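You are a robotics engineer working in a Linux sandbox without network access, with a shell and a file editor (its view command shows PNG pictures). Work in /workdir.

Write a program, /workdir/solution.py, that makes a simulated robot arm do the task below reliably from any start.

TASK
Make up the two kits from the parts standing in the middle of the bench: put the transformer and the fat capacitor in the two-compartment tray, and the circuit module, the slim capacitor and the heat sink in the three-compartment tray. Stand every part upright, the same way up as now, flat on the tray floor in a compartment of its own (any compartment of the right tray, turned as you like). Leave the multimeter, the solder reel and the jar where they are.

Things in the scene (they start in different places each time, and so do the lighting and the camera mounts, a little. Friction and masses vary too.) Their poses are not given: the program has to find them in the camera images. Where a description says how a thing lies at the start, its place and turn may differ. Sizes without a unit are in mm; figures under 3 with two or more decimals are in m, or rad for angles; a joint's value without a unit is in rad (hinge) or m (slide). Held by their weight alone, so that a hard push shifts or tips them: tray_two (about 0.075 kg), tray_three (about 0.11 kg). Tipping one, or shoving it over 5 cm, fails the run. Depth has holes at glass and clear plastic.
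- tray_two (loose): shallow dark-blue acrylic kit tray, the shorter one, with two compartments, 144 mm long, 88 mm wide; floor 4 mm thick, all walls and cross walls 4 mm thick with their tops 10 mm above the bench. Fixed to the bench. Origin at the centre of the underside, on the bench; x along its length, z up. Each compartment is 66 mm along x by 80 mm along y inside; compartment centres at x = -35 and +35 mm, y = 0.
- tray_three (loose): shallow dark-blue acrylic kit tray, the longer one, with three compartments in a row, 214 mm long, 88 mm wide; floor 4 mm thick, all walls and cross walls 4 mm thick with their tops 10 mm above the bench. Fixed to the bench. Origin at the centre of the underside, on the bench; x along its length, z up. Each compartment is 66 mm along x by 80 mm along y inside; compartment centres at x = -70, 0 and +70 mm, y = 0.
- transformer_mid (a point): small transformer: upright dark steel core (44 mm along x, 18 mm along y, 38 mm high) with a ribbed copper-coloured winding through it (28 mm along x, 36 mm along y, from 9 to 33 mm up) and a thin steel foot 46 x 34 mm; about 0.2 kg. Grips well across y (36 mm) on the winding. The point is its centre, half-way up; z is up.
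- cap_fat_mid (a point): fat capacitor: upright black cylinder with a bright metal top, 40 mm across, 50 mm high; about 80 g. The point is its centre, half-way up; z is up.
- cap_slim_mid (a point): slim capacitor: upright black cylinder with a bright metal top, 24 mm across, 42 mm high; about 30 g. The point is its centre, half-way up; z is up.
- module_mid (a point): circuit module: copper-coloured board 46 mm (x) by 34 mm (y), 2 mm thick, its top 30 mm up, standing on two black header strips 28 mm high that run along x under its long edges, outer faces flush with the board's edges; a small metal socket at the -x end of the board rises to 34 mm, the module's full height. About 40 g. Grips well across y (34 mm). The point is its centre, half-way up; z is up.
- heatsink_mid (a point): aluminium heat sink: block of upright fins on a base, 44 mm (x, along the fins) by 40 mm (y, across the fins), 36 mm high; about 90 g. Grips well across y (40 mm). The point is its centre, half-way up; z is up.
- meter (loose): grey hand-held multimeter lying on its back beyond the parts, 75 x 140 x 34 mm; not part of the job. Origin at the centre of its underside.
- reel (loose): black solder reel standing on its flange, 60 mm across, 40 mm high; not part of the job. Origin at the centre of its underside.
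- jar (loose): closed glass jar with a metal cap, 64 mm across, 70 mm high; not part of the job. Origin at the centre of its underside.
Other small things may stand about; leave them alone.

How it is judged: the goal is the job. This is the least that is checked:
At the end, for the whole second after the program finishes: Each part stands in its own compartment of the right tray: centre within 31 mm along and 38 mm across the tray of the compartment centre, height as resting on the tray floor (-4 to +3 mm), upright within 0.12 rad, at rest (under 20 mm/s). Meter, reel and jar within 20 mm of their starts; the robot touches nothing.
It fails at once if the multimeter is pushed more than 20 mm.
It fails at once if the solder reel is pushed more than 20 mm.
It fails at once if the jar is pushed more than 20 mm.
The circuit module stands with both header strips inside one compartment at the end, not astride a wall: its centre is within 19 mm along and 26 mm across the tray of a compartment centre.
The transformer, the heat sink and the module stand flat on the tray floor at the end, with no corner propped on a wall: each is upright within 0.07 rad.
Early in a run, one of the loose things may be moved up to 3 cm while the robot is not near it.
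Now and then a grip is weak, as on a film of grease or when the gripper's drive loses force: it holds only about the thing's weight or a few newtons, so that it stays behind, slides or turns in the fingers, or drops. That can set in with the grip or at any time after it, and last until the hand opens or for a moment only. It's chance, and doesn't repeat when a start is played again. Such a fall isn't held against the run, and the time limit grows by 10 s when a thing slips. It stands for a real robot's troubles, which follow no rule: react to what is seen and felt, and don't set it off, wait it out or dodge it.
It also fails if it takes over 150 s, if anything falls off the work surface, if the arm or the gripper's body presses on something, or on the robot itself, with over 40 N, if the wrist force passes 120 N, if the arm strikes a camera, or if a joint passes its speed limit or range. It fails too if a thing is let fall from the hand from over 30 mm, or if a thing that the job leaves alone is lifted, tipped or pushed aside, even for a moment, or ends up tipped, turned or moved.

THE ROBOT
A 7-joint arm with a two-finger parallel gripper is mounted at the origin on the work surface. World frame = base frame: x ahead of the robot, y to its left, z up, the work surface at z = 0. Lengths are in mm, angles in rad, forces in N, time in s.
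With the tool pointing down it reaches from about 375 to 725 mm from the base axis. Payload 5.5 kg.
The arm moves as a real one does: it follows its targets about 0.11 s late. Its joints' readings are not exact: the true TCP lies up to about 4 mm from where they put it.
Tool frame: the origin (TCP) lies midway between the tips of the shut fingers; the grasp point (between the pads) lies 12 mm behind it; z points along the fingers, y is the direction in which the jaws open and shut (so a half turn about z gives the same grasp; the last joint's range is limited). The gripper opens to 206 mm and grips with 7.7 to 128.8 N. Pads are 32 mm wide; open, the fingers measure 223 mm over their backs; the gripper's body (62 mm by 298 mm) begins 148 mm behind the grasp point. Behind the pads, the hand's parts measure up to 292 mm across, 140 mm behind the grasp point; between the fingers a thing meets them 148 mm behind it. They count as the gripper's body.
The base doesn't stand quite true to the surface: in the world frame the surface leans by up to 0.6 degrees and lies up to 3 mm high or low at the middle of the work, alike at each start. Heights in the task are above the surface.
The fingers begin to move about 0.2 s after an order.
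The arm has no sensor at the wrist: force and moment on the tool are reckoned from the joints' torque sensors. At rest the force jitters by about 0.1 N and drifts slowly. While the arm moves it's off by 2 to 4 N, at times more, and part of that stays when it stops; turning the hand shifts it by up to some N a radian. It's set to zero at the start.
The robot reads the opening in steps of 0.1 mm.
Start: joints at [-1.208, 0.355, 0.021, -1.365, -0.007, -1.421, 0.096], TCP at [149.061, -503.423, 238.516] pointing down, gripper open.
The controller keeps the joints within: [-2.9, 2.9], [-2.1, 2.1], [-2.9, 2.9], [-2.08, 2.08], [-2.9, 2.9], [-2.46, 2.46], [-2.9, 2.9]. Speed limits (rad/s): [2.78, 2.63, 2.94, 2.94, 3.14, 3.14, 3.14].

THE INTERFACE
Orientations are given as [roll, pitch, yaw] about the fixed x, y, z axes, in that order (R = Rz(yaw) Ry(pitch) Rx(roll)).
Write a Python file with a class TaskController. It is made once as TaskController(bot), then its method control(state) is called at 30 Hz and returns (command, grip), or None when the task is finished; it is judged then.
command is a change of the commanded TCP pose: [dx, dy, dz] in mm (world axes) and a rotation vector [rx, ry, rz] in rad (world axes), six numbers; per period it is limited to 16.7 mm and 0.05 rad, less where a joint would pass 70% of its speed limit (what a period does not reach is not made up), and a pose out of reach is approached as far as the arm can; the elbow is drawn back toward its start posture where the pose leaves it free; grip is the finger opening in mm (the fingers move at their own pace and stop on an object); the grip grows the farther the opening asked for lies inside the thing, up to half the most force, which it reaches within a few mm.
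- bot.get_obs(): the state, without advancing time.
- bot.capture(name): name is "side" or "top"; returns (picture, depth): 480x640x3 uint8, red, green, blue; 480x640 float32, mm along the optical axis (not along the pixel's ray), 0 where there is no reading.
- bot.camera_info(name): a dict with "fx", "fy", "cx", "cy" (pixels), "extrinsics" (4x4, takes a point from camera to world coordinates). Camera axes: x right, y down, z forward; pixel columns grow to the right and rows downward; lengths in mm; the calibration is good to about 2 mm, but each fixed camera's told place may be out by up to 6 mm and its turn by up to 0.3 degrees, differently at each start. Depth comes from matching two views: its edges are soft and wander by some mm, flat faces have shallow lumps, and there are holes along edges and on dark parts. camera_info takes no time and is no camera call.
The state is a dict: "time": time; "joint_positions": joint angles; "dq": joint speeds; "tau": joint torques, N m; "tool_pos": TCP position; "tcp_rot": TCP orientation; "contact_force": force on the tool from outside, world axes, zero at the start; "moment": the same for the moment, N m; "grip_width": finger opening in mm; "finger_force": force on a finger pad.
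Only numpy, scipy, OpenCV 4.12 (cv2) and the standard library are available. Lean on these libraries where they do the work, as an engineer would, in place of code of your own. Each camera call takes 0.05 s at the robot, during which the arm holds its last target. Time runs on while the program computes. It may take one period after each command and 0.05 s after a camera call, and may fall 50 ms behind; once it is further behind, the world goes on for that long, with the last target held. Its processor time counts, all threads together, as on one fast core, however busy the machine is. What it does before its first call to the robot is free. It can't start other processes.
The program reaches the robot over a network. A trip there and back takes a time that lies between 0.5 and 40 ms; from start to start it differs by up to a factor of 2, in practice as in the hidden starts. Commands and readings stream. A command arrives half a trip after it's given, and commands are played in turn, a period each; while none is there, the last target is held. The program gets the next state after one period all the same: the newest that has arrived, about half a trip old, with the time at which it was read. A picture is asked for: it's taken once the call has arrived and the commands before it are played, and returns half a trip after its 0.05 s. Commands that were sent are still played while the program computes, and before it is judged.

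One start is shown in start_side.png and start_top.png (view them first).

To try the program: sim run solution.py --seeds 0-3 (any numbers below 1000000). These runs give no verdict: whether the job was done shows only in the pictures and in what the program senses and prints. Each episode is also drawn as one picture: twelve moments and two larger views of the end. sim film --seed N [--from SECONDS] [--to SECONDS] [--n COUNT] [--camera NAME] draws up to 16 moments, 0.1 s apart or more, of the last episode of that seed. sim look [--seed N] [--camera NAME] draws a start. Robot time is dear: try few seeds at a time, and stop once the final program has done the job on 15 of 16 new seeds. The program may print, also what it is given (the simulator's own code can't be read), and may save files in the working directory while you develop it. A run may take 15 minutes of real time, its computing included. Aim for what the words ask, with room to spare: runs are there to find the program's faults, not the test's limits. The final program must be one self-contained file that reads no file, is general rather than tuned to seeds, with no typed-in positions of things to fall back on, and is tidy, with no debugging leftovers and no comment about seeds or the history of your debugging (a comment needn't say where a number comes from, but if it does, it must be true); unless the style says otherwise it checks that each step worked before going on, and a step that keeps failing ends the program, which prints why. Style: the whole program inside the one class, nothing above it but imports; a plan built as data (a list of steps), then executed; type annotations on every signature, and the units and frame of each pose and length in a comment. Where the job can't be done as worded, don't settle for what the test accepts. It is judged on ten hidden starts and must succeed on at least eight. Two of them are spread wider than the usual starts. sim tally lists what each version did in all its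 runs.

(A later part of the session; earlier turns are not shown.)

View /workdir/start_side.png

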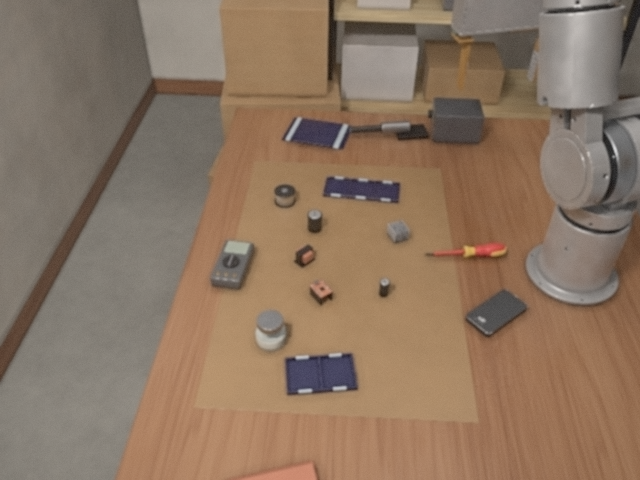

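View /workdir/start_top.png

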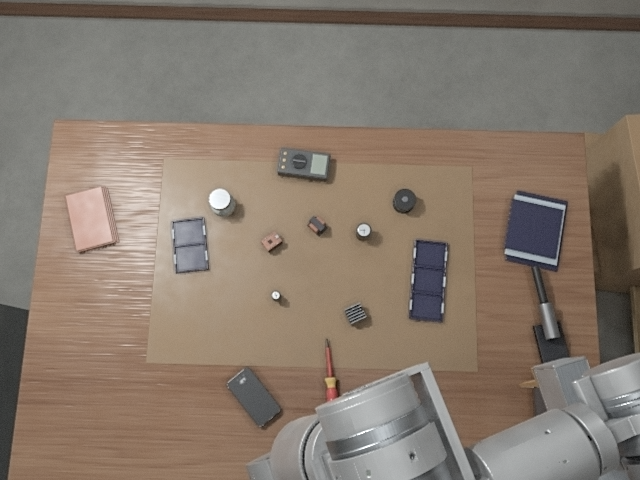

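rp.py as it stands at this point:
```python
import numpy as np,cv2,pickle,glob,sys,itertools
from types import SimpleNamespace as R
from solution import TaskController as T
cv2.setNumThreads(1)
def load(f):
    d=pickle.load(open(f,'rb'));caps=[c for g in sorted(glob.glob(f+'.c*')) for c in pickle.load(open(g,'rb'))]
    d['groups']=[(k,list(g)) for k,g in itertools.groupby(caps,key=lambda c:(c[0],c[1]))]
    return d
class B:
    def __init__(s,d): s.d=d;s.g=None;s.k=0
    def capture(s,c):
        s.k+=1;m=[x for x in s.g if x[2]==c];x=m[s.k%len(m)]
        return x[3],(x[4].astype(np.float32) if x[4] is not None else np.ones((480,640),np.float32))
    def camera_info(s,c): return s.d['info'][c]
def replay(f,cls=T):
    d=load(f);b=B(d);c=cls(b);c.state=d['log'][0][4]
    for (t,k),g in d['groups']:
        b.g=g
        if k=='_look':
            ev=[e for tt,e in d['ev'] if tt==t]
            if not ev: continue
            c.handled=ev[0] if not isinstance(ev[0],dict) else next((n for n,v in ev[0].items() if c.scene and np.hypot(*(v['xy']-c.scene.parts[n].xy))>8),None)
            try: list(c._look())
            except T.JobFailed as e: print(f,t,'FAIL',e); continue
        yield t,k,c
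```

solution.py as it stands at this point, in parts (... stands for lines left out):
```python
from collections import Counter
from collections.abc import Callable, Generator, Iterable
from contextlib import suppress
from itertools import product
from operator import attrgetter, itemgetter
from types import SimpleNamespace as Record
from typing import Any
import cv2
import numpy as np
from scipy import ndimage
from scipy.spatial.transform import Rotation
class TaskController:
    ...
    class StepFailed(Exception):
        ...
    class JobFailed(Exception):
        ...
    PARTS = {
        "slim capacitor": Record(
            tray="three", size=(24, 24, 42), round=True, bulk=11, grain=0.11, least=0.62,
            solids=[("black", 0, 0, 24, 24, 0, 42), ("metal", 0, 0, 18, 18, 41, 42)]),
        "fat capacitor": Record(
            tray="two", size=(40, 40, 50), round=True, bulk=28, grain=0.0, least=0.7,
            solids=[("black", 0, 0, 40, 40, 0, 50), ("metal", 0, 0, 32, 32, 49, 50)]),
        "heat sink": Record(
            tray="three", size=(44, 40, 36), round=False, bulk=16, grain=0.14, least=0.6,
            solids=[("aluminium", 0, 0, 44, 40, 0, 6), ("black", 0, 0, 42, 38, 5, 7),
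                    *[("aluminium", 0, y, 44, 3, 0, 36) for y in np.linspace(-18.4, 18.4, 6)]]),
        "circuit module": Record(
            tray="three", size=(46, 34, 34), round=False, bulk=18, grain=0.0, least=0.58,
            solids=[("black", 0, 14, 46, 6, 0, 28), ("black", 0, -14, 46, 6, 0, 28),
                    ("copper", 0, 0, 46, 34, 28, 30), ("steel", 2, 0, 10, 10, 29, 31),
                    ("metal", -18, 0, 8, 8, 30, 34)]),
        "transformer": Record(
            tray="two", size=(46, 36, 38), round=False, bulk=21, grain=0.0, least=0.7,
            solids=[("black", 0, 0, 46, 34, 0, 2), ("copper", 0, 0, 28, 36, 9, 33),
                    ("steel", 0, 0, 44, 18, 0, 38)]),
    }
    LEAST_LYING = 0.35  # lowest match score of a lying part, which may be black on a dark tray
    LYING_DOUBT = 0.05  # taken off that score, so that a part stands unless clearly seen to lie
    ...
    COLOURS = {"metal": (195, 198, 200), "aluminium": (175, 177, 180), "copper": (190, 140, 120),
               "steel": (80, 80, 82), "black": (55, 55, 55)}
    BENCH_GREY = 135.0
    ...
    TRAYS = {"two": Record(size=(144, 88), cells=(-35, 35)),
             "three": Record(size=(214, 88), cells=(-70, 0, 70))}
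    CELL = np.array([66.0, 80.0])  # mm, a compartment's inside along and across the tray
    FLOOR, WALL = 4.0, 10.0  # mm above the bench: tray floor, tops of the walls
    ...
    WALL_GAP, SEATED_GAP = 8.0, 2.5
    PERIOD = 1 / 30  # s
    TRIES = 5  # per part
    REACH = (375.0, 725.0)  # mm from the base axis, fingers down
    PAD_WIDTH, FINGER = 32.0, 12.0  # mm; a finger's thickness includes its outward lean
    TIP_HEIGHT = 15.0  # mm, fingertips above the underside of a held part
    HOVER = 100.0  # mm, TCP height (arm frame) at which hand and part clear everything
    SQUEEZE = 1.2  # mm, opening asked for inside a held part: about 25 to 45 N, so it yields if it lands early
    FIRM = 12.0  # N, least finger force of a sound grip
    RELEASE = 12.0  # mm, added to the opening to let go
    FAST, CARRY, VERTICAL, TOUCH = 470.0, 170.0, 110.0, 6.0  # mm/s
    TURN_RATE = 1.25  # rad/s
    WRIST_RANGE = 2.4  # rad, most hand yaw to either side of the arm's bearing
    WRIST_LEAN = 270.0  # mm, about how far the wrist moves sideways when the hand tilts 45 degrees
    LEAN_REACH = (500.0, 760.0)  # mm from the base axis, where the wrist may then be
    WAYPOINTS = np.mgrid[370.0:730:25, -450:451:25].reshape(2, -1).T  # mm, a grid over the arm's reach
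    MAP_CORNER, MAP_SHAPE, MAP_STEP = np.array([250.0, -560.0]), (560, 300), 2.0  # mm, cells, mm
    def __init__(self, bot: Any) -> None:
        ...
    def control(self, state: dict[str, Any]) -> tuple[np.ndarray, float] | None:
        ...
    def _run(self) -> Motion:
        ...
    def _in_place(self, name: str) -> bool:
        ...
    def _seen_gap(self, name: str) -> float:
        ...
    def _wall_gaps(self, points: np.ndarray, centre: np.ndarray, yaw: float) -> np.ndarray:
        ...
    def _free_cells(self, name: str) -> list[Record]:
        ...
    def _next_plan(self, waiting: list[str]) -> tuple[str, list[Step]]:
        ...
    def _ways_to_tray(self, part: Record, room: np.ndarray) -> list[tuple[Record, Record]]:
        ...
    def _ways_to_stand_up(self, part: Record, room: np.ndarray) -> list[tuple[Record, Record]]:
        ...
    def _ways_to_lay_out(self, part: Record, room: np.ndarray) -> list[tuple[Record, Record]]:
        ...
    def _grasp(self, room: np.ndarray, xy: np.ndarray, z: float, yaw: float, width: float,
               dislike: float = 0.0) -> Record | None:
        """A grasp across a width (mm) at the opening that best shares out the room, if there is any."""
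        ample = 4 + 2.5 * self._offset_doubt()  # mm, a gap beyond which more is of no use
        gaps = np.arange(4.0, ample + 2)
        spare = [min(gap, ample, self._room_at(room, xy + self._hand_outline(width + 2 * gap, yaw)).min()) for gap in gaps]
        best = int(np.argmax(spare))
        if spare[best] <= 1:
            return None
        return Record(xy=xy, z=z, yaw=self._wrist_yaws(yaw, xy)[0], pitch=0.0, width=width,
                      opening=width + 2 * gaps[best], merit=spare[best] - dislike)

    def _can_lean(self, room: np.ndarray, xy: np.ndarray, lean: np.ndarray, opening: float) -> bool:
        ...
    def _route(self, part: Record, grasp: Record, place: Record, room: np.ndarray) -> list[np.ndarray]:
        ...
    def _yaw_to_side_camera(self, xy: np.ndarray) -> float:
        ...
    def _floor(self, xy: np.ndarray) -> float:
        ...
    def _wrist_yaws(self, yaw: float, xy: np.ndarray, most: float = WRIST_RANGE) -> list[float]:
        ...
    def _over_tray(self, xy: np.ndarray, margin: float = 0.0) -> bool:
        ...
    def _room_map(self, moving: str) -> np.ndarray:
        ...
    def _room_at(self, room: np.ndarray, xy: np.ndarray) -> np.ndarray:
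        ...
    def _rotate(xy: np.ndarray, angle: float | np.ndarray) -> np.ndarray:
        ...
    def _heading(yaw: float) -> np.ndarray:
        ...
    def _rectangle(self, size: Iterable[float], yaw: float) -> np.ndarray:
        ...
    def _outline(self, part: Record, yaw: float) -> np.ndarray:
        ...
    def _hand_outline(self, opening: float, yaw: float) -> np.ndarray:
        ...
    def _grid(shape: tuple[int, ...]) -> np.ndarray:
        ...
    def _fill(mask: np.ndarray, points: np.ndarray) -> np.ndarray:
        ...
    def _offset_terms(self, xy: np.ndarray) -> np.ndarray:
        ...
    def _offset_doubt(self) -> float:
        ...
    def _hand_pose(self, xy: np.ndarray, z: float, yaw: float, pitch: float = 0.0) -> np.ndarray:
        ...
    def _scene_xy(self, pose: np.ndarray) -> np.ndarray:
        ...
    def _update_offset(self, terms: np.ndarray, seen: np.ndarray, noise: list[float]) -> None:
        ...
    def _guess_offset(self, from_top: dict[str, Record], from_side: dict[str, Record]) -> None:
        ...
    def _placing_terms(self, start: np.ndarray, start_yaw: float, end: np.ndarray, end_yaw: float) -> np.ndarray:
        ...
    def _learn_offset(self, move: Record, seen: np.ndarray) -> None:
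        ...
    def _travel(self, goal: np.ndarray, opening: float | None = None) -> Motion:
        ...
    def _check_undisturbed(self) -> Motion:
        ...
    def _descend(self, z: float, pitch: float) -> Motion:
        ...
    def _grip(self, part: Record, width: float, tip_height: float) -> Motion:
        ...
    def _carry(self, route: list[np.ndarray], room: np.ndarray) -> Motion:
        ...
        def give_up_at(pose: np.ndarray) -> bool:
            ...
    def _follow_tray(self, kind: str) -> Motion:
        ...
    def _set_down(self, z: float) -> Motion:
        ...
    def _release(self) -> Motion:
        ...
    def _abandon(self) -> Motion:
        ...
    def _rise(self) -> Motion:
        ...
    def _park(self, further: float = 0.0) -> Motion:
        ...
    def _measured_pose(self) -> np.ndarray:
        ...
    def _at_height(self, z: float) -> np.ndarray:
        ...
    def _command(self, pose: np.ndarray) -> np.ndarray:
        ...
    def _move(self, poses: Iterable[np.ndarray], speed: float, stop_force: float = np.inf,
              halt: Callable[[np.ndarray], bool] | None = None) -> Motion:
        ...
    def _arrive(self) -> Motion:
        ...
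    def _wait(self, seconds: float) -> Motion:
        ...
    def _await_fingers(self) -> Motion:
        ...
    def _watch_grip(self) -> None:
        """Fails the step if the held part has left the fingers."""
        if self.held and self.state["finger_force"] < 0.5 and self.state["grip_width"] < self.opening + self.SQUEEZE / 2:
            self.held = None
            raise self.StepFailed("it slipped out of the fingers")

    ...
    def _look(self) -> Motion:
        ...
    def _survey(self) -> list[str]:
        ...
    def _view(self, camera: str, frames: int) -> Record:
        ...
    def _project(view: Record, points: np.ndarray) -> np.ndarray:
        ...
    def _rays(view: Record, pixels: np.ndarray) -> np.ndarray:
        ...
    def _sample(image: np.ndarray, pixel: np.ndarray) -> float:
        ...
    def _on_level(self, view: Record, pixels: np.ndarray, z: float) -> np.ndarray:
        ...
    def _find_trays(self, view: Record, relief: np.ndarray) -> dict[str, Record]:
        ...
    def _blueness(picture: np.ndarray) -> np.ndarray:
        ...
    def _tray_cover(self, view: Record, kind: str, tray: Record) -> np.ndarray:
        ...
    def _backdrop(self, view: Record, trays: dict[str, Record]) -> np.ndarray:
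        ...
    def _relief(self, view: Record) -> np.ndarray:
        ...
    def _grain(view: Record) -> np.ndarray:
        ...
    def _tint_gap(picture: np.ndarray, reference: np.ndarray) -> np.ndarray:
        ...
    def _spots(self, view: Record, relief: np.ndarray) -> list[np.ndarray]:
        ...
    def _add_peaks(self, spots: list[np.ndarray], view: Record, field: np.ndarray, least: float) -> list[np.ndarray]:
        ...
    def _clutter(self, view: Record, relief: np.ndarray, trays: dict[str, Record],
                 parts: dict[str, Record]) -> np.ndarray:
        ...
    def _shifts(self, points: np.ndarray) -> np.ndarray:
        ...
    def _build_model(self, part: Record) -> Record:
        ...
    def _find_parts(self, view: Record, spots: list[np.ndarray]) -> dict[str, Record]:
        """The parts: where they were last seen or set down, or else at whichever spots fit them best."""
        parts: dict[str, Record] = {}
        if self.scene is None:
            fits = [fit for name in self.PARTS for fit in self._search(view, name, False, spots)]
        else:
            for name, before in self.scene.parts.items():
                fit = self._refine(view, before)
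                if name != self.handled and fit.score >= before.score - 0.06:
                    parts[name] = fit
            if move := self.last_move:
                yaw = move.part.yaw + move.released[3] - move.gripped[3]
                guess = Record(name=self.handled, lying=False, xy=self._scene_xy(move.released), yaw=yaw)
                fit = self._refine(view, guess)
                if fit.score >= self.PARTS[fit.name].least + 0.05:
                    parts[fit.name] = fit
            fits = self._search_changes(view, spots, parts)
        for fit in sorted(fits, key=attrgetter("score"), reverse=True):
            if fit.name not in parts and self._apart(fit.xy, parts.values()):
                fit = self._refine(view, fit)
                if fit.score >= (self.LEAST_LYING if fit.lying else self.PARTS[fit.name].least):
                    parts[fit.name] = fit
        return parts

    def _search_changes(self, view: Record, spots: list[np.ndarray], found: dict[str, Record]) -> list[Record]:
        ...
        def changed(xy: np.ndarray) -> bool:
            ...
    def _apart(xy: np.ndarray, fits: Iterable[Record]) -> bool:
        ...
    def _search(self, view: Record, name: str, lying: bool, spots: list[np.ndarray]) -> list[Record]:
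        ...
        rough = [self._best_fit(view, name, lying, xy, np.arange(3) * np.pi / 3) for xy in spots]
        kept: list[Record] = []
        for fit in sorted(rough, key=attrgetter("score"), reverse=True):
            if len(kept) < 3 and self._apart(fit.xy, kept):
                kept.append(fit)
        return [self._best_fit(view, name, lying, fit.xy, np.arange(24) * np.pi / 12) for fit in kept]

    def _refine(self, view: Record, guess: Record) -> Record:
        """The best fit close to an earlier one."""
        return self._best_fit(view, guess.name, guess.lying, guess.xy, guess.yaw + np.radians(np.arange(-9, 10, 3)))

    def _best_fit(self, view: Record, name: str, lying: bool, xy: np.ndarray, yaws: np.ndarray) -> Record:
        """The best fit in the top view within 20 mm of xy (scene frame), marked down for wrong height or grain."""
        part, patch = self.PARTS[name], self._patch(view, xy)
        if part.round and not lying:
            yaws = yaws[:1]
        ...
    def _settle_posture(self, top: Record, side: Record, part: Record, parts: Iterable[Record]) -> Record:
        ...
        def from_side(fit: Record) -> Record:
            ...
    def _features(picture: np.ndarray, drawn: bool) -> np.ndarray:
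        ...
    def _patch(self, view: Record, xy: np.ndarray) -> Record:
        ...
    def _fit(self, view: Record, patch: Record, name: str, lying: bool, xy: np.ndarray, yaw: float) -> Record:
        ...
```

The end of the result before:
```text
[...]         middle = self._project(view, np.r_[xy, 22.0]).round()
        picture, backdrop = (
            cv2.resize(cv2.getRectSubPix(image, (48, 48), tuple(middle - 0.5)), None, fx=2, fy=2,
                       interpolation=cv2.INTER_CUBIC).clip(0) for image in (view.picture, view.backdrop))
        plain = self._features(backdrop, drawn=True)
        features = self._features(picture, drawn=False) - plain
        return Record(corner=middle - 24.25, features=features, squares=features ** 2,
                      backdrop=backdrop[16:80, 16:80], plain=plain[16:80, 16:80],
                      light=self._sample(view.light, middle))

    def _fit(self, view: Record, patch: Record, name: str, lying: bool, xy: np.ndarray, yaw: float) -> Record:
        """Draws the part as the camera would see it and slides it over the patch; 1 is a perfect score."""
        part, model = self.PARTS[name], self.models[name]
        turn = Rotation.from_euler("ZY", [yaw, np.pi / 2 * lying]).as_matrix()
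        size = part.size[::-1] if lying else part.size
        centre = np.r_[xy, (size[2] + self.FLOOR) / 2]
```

```bash
cd /workdir && sed -n 1000,1016p solution.py; awk 'length>120{print FILENAME": "FNR": "length}' solution.py; cat ed.py; cat t13.py; ls data | head -60
```

```text
        centre = np.r_[xy, (size[2] + self.FLOOR) / 2]
        sight = (view.eye - centre) @ turn  # towards the camera, part frame
        facing = np.flatnonzero(model.normals @ sight >= 0)
        facing = facing[np.argsort(model.points[facing] @ sight)]  # near points are drawn last
        pixels = self._project(view, model.points[facing] @ turn.T + centre) - self._project(view, centre)
        columns, rows = np.clip(np.rint(2 * pixels).astype(int) + 32, 0, 63).T
        shading = patch.light * (0.6 + 0.4 * np.maximum(model.normals[facing] @ turn[2], 0))
        drawing, cover = patch.backdrop.copy(), np.zeros((64, 64), np.float32)
        drawing[rows, columns], cover[rows, columns] = model.colours[facing] * shading[:, None], 1
        around = cv2.dilate(cover, cv2.getStructuringElement(cv2.MORPH_ELLIPSE, (15, 15)))
        weight = cv2.merge([0.2 * around + 0.8 * cover, around, around])  # a shadow beside it costs little
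        template = self._features(drawing, drawn=True) - patch.plain
        overlap = cv2.matchTemplate(patch.features, template * weight, cv2.TM_CCORR)
        energy = cv2.matchTemplate(patch.squares, weight, cv2.TM_CCORR) + (template ** 2 * weight).sum()
        _, score, _, at = cv2.minMaxLoc(2 * overlap / energy)
        found = self._on_level(view, patch.corner + (np.array(at) + 32) / 2, centre[2])
        return Record(name=name, score=score, xy=found, yaw=yaw, lying=lying, size=size, round=part.round and not lying)
solution.py: 280: 123
solution.py: 654: 121
def edit(pairs,f='solution.py'):
    s=open(f).read()
    for a,b in pairs:
        assert s.count(a)==1,(s.count(a),a)
        s=s.replace(a,b)
    open(f,'w').write(s)
from rp import *
from multiprocessing import Pool
class B0:
    def __init__(s,d): s.d=d;s.k=0
    def capture(s,c): s.k+=1;return s.d[c][s.k%4]
    def camera_info(s,c): return s.d[c+'_i']
def job(f):
    d=pickle.load(open(f,'rb'));c=T(B0(d));c.state=d['st'];list(c._look());o=[]
    side=c.scene.side;side.backdrop=c._backdrop(side,c.scene.trays)
    for n in list(c.PARTS)[2:]:
        p=c.scene.parts[n];a=np.radians(np.r_[40:141:10,220:321:10])
        r=c._best_fit(c.scene.top,n,False,p.xy,p.yaw+a)
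        pa=c._patch(side,p.xy)
        o+=[p.score-r.score,c._fit(side,pa,n,False,p.xy,p.yaw).score-c._fit(side,pa,n,False,p.xy,r.yaw).score]
    return o
r=np.array(Pool(4).map(job,sorted(glob.glob('data/p*.pkl'))))
for i in range(3):
    k=np.argsort(r[:,2*i])[:8];print(r[k,2*i].round(3),r[k,2*i+1].round(2),'side min',r[:,2*i+1].min().round(2))
p0_24719.pkl
p10_29163.pkl
p11_29293.pkl
p12_30296.pkl
p13_30577.pkl
p14_35622.pkl
p15_35799.pkl
p16_36744.pkl
p17_37267.pkl
p18_87912.pkl
p19_88030.pkl
p1_24870.pkl
p20_88363.pkl
p21_88500.pkl
p22_94032.pkl
p23_94336.pkl
p24_94756.pkl
p25_95091.pkl
p26_676.pkl
p27_1246.pkl
p28_1598.pkl
p29_2784.pkl
p2_25004.pkl
p30_6772.pkl
p31_7368.pkl
p32_8149.pkl
p33_9321.pkl
p34_13748.pkl
p35_14055.pkl
p36_14917.pkl
p37_16492.pkl
p38_20086.pkl
p39_20558.pkl
p3_25079.pkl
p40_21552.pkl
p41_23352.pkl
p42_26564.pkl
p43_26948.pkl
p44_28155.pkl
p45_29087.pkl
p46_32229.pkl
p47_32269.pkl
p4_29914.pkl
p5_30028.pkl
p6_22730.pkl
p7_23490.pkl
p8_23687.pkl
p9_23703.pkl
```

```bash
cd /workdir && cat > t14.py <<'E'
from rp import *
from multiprocessing import Pool
class B0:
    def __init__(s,d): s.d=d;s.k=0
    def capture(s,c): s.k+=1;return s.d[c][s.k%4]
    def camera_info(s,c): return s.d[c+'_i']
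def job(f):
    d=pickle.load(open(f,'rb'));c=T(B0(d));c.state=d['st'];list(c._look())
    p=c.scene.parts['heat sink'];top=c.scene.top
    ys=np.radians(np.arange(0,180,5))
    sc=np.array([c._best_fit(top,'heat sink',False,p.xy,np.array([p.yaw+a])).score for a in ys])
    # rectified crop
    g=(np.indices((140,140))[::-1].transpose(1,2,0)-70)/2.
    w=p.xy+c._rotate(g,p.yaw)
    px=c._project(top,np.insert(w,2,36,axis=-1)).astype(np.float32)
    im=cv2.remap(top.picture,px,None,cv2.INTER_CUBIC).clip(0,255).astype(np.uint8)
    far=(ys>np.radians(25))&(ys<np.radians(155))
    k=np.argmax(np.where(far,sc,-1))
    return f,p.score-sc[k],np.degrees(ys[k]),im
r=Pool(4).map(job,sorted(glob.glob('data/p*.pkl')))
r.sort(key=lambda x:x[1])
for x in r[:10]:print(x[0],round(x[1],3),x[2])
ims=[x[3] for x in r]
cv2.imwrite('hs.png',np.vstack([np.hstack(ims[i:i+8]) for i in range(0,48,8)])[...,::-1])
E
OMP_NUM_THREADS=1 python3 t14.py
```

View /workdir/hs.png

```text
data/p47_32269.pkl -0.016 90.0
data/p6_22730.pkl 0.011 95.0
data/p42_26564.pkl 0.012 90.0
data/p27_1246.pkl 0.014 90.0
data/p21_88500.pkl 0.015 90.0
data/p34_13748.pkl 0.017 90.0
data/p36_14917.pkl 0.018 90.0
data/p4_29914.pkl 0.018 85.0
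data/p16_36744.pkl 0.019 90.0
data/p11_29293.pkl 0.019 85.0
```

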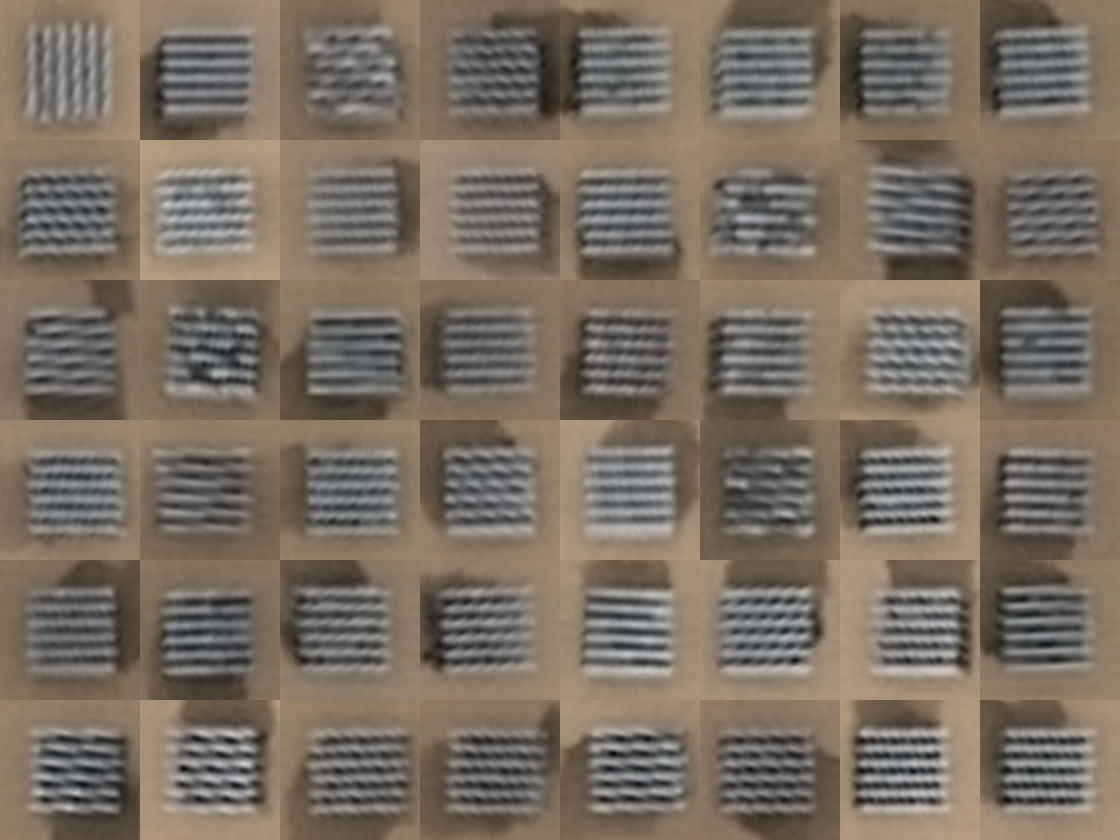

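```bash
cd /workdir && python3 - <<'E'
from ed import edit
edit([
('''        spare = [min(gap, ample, self._room_at(room, xy + self._hand_outline(width + 2 * gap, yaw)).min()) for gap in gaps]
''','''        spare = [min(gap, ample, self._room_at(room, xy + self._hand_outline(width + 2 * gap, yaw)).min())
                 for gap in gaps]
'''),
('''        if self.held and self.state["finger_force"] < 0.5 and self.state["grip_width"] < self.opening + self.SQUEEZE / 2:
''','''        closed_up = self.state["grip_width"] < self.opening + self.SQUEEZE / 2
        if self.held and closed_up and self.state["finger_force"] < 0.5:
'''),
('''                fit = self._refine(view, fit)
                if fit.score >= (self''','''                fit = self._refine(view, fit, turns=(0, 90))  # a near-square part fits almost as well crosswise
                if fit.score >= (self'''),
('''    def _refine(self, view: Record, guess: Record) -> Record:
        """The best fit close to an earlier one."""
        return self._best_fit(view, guess.name, guess.lying, guess.xy, guess.yaw + np.radians(np.arange(-9, 10, 3)))
''','''    def _refine(self, view: Record, guess: Record, turns: tuple[float, ...] = (0,)) -> Record:
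        """The best fit close to an earlier one, after turning that by each of these angles in degrees."""
        yaws = guess.yaw + np.radians(np.add.outer(turns, np.arange(-9, 10, 3))).ravel()
        return self._best_fit(view, guess.name, guess.lying, guess.xy, yaws)
'''),
])
E
awk 'length>120{print FILENAME": "FNR": "length}' solution.py; OMP_NUM_THREADS=1 python3 t14.py | head -3; python3 -m pyflakes solution.py 2>&1 | head; time sim run solution.py --seeds 100-103
```

```text
data/p6_22730.pkl 0.011 95.0
data/p42_26564.pkl 0.012 90.0
data/p27_1246.pkl 0.014 90.0
seed 100: ran (93.14 s, 5.76 s of it while the program computed)
  peaks (forces smoothed over 0.04 s; joint_speed as a share of its limit): {'wrist_N': 18.62, 'joint_speed': 0.3}
  printed:
    5.7 s, slim capacitor: something on the bench has moved
    Both kits are made up. Gaps to the walls, mm: slim capacitor 21, fat capacitor 13, heat sink 12, circuit module 16, transformer 11.
seed 101: ran (105.67 s, 6.42 s of it while the program computed)
  peaks (forces smoothed over 0.04 s; joint_speed as a share of its limit): {'wrist_N': 17.4, 'joint_speed': 0.33}
  printed:
    63.3 s, circuit module: the grip weakened to 5.6 N
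    Both kits are made up. Gaps to the walls, mm: slim capacitor 16, fat capacitor 12, heat sink 9, circuit module 14, transformer 14.
seed 102: ran (81.88 s, 9.02 s of it while the program computed)
  peaks (forces smoothed over 0.04 s; joint_speed as a share of its limit): {'wrist_N': 35.91, 'joint_speed': 0.32}
  printed:
    57.7 s, heat sink: something on the bench has moved
    Stopped: cannot find: heat sink
seed 103: ran (91.57 s, 5.03 s of it while the program computed)
  peaks (forces smoothed over 0.04 s; joint_speed as a share of its limit): {'wrist_N': 27.86, 'joint_speed': 0.36}
  printed:
    Both kits are made up. Gaps to the walls, mm: slim capacitor 16, fat capacitor 13, heat sink 13, circuit module 13, transformer 13.
seed 100 drawn, picture: /workdir/pics/film_96_100.png
seed 101 drawn, picture: /workdir/pics/film_96_101.png
seed 102 drawn, picture: /workdir/pics/film_96_102.png
seed 103 drawn, picture: /workdir/pics/film_96_103.png
4 run

real	2m18.984s
user	0m0.046s
sys	0m0.022s
```

View /workdir/pics/film_96_102.png

```bash
cd /workdir && cat devtail.py rp.py t8.py
```

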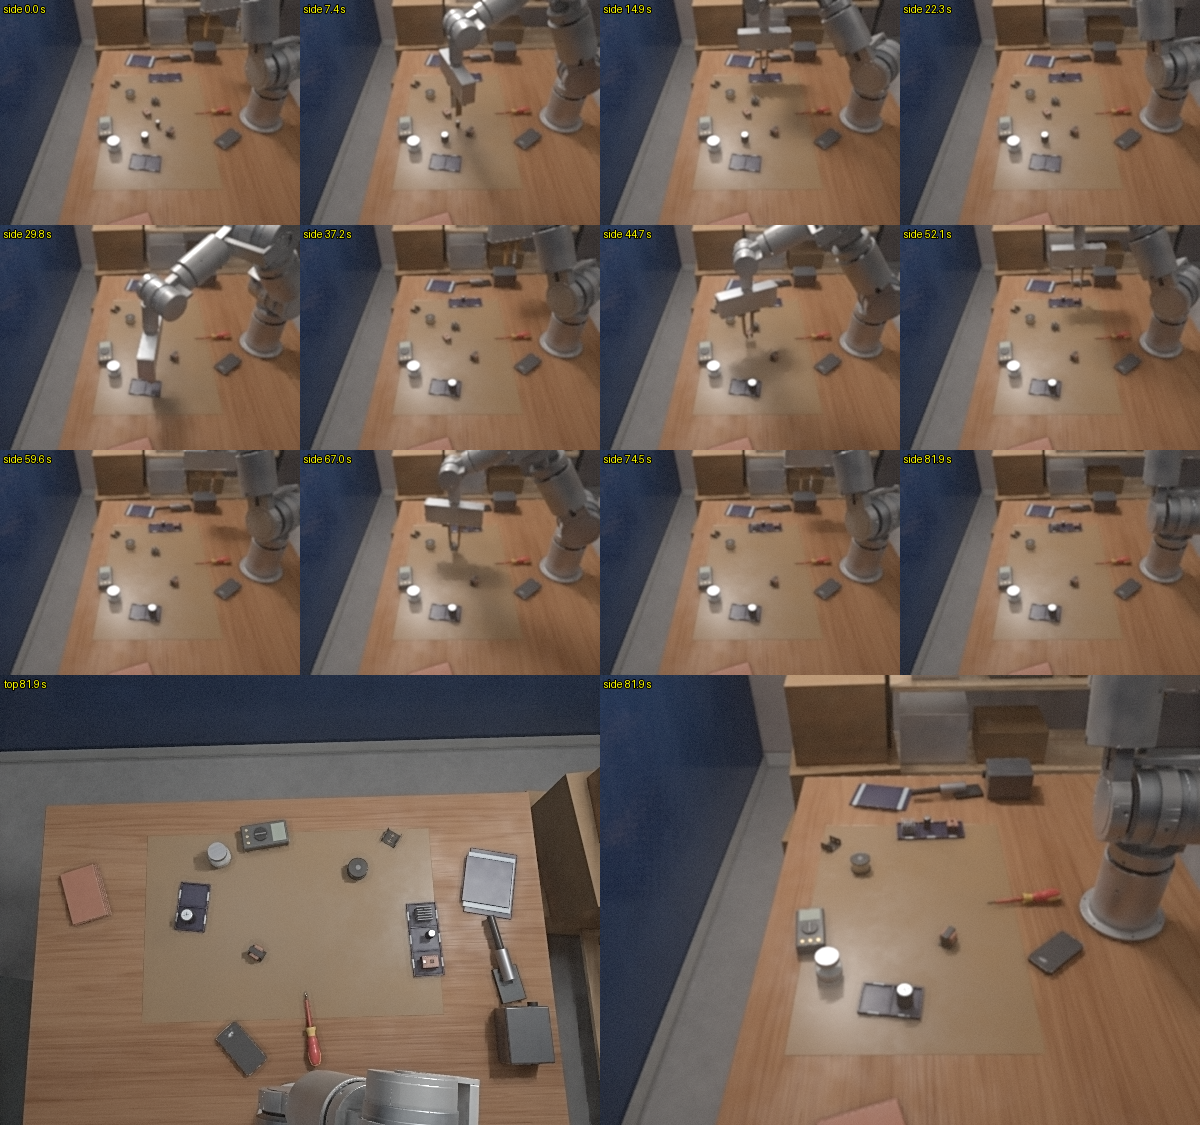

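```text

import pickle, os, time
_Base = TaskController
class TaskController(_Base):
    def __init__(s, bot):
        s.log=[]; s.caps=[]; s.ev=[]; s.cur=''
        class P:
            def capture(_, c):
                r=bot.capture(c); s.caps.append((s.state['time'],s.cur,c,r[0],r[1].astype(np.float16) if s.cur=='_look' else None)); return r
            def camera_info(_, c): return bot.camera_info(c)
        s.rb=bot
        super().__init__(P())
        for n in '_look _travel _check_undisturbed _descend _grip _carry _follow_tray _set_down _release _abandon _rise'.split():
            setattr(s,n,s.wrap(n,getattr(s,n)))
    def wrap(s,n,f):
        def g(*a,**k):
            s.cur=n
            if n=='_look': s.ev.append((s.state['time'],s.handled))
            r=yield from f(*a,**k)
            st=s.state
            if n=='_look':
                print(f"{st['time']:.1f} look",' '.join(f"{m[:4]}:{p.score:.2f}"+(f"LYING{np.degrees(p.yaw)%360:.0f}" if p.lying else "") for m,p in sorted(s.scene.parts.items())),'off',s.offset[:2].round(1),round(s._offset_doubt(),1),
                  'placed',[(m[:4],*s._rotate(p.xy-c.xy,-c.yaw).round().astype(int).tolist()) for m,p in s.scene.parts.items() for c in s._free_cells(m) if np.hypot(*(p.xy-c.xy))<35])
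            if n=='_grip': s.msg=f"   {s.held.part.name} at {st['tool_pos'].round(1)} w {st['grip_width']:.1f} F {st['finger_force']:.1f}"
            if n=='_carry': s.msg+=f" | carry z {s.target[2]:.0f} F {st['finger_force']:.1f}"
            if n=='_set_down': print(s.msg,f"| down {st['tool_pos'].round(1)} landed {s.held.landed} above {s.held.above:.1f}")
            return r
        return g
    def control(s, st):
        try: r=super().control(st)
        except Exception:
            import traceback; print(traceback.format_exc()); r=None
        if s.held and s.cur!='_release' and abs(st['finger_force']-getattr(s,'pf',0))>12 and s.cur!='_grip' and getattr(s,'ph',None) is s.held: print(f"      t {st['time']:.2f} {s.cur} force {s.pf:.1f}->{st['finger_force']:.1f} w {st['grip_width']:.1f} z {st['tool_pos'][2]:.0f}")
        s.pf=st['finger_force']; s.ph=s.held
        s.log.append((st['time'],s.cur,s.target.copy(),s.opening,st))
        if r is None:
            n=f"/workdir/runs/{int(time.time()*1000)%10**8}.pkl"
            for k in range(0,len(s.caps),20): pickle.dump(s.caps[k:k+20],open(n+f'.c{k:03d}','wb'))
            pickle.dump(dict(log=s.log,info={c:s.rb.camera_info(c) for c in('top','side')},ev=s.ev),open(n,'wb')); print(n)
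        return r
import numpy as np,cv2,pickle,glob,sys,itertools
from types import SimpleNamespace as R
from solution import TaskController as T
cv2.setNumThreads(1)
def load(f):
    d=pickle.load(open(f,'rb'));caps=[c for g in sorted(glob.glob(f+'.c*')) for c in pickle.load(open(g,'rb'))]
    d['groups']=[(k,list(g)) for k,g in itertools.groupby(caps,key=lambda c:(c[0],c[1]))]
    return d
class B:
    def __init__(s,d): s.d=d;s.g=None;s.k=0
    def capture(s,c):
        s.k+=1;m=[x for x in s.g if x[2]==c];x=m[s.k%len(m)]
        return x[3],(x[4].astype(np.float32) if x[4] is not None else np.ones((480,640),np.float32))
    def camera_info(s,c): return s.d['info'][c]
def replay(f,cls=T):
    d=load(f);b=B(d);c=cls(b);c.state=d['log'][0][4]
    for (t,k),g in d['groups']:
        b.g=g
        if k=='_look':
            ev=[e for tt,e in d['ev'] if tt==t]
            if not ev: continue
            c.handled=ev[0] if not isinstance(ev[0],dict) else next((n for n,v in ev[0].items() if c.scene and np.hypot(*(v['xy']-c.scene.parts[n].xy))>8),None)
            try: list(c._look())
            except T.JobFailed as e: print(f,t,'FAIL',e); continue
        yield t,k,c
from rp import *
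from multiprocessing import Pool
import time
class T2(T):
    def _search(s,v,n,roll,sp):
        r=super()._search(v,n,roll,sp)
        if s.scene is not None: s.notes.append(f"{n[:4]}/{'ly' if roll else 'up'}:{max([f.score for f in r]+[0]):.2f}({len(sp)})")
        return r
    def _fit(s,view,*a):
        r=super()._fit(view,*a)
        if view.camera=='side': s.notes.append(f"S{'ly' if r.lying else 'up'}{r.score:.2f}")
        return r
    def _best_fit(s,*a):
        return super()._best_fit(*a)
    notes=[]
def job(f):
    o=[f]
    for t,k,c in replay(f,T2):
        if k=='_look' and c.notes: o.append(f"  {t:.0f} "+' '.join(c.notes)+' '+str([n for n,p in c.scene.parts.items() if p.lying] or ''));c.notes.clear()
    return '\n'.join(o)
for r in Pool(4).map(job,sys.argv[1:]): print(r)
```

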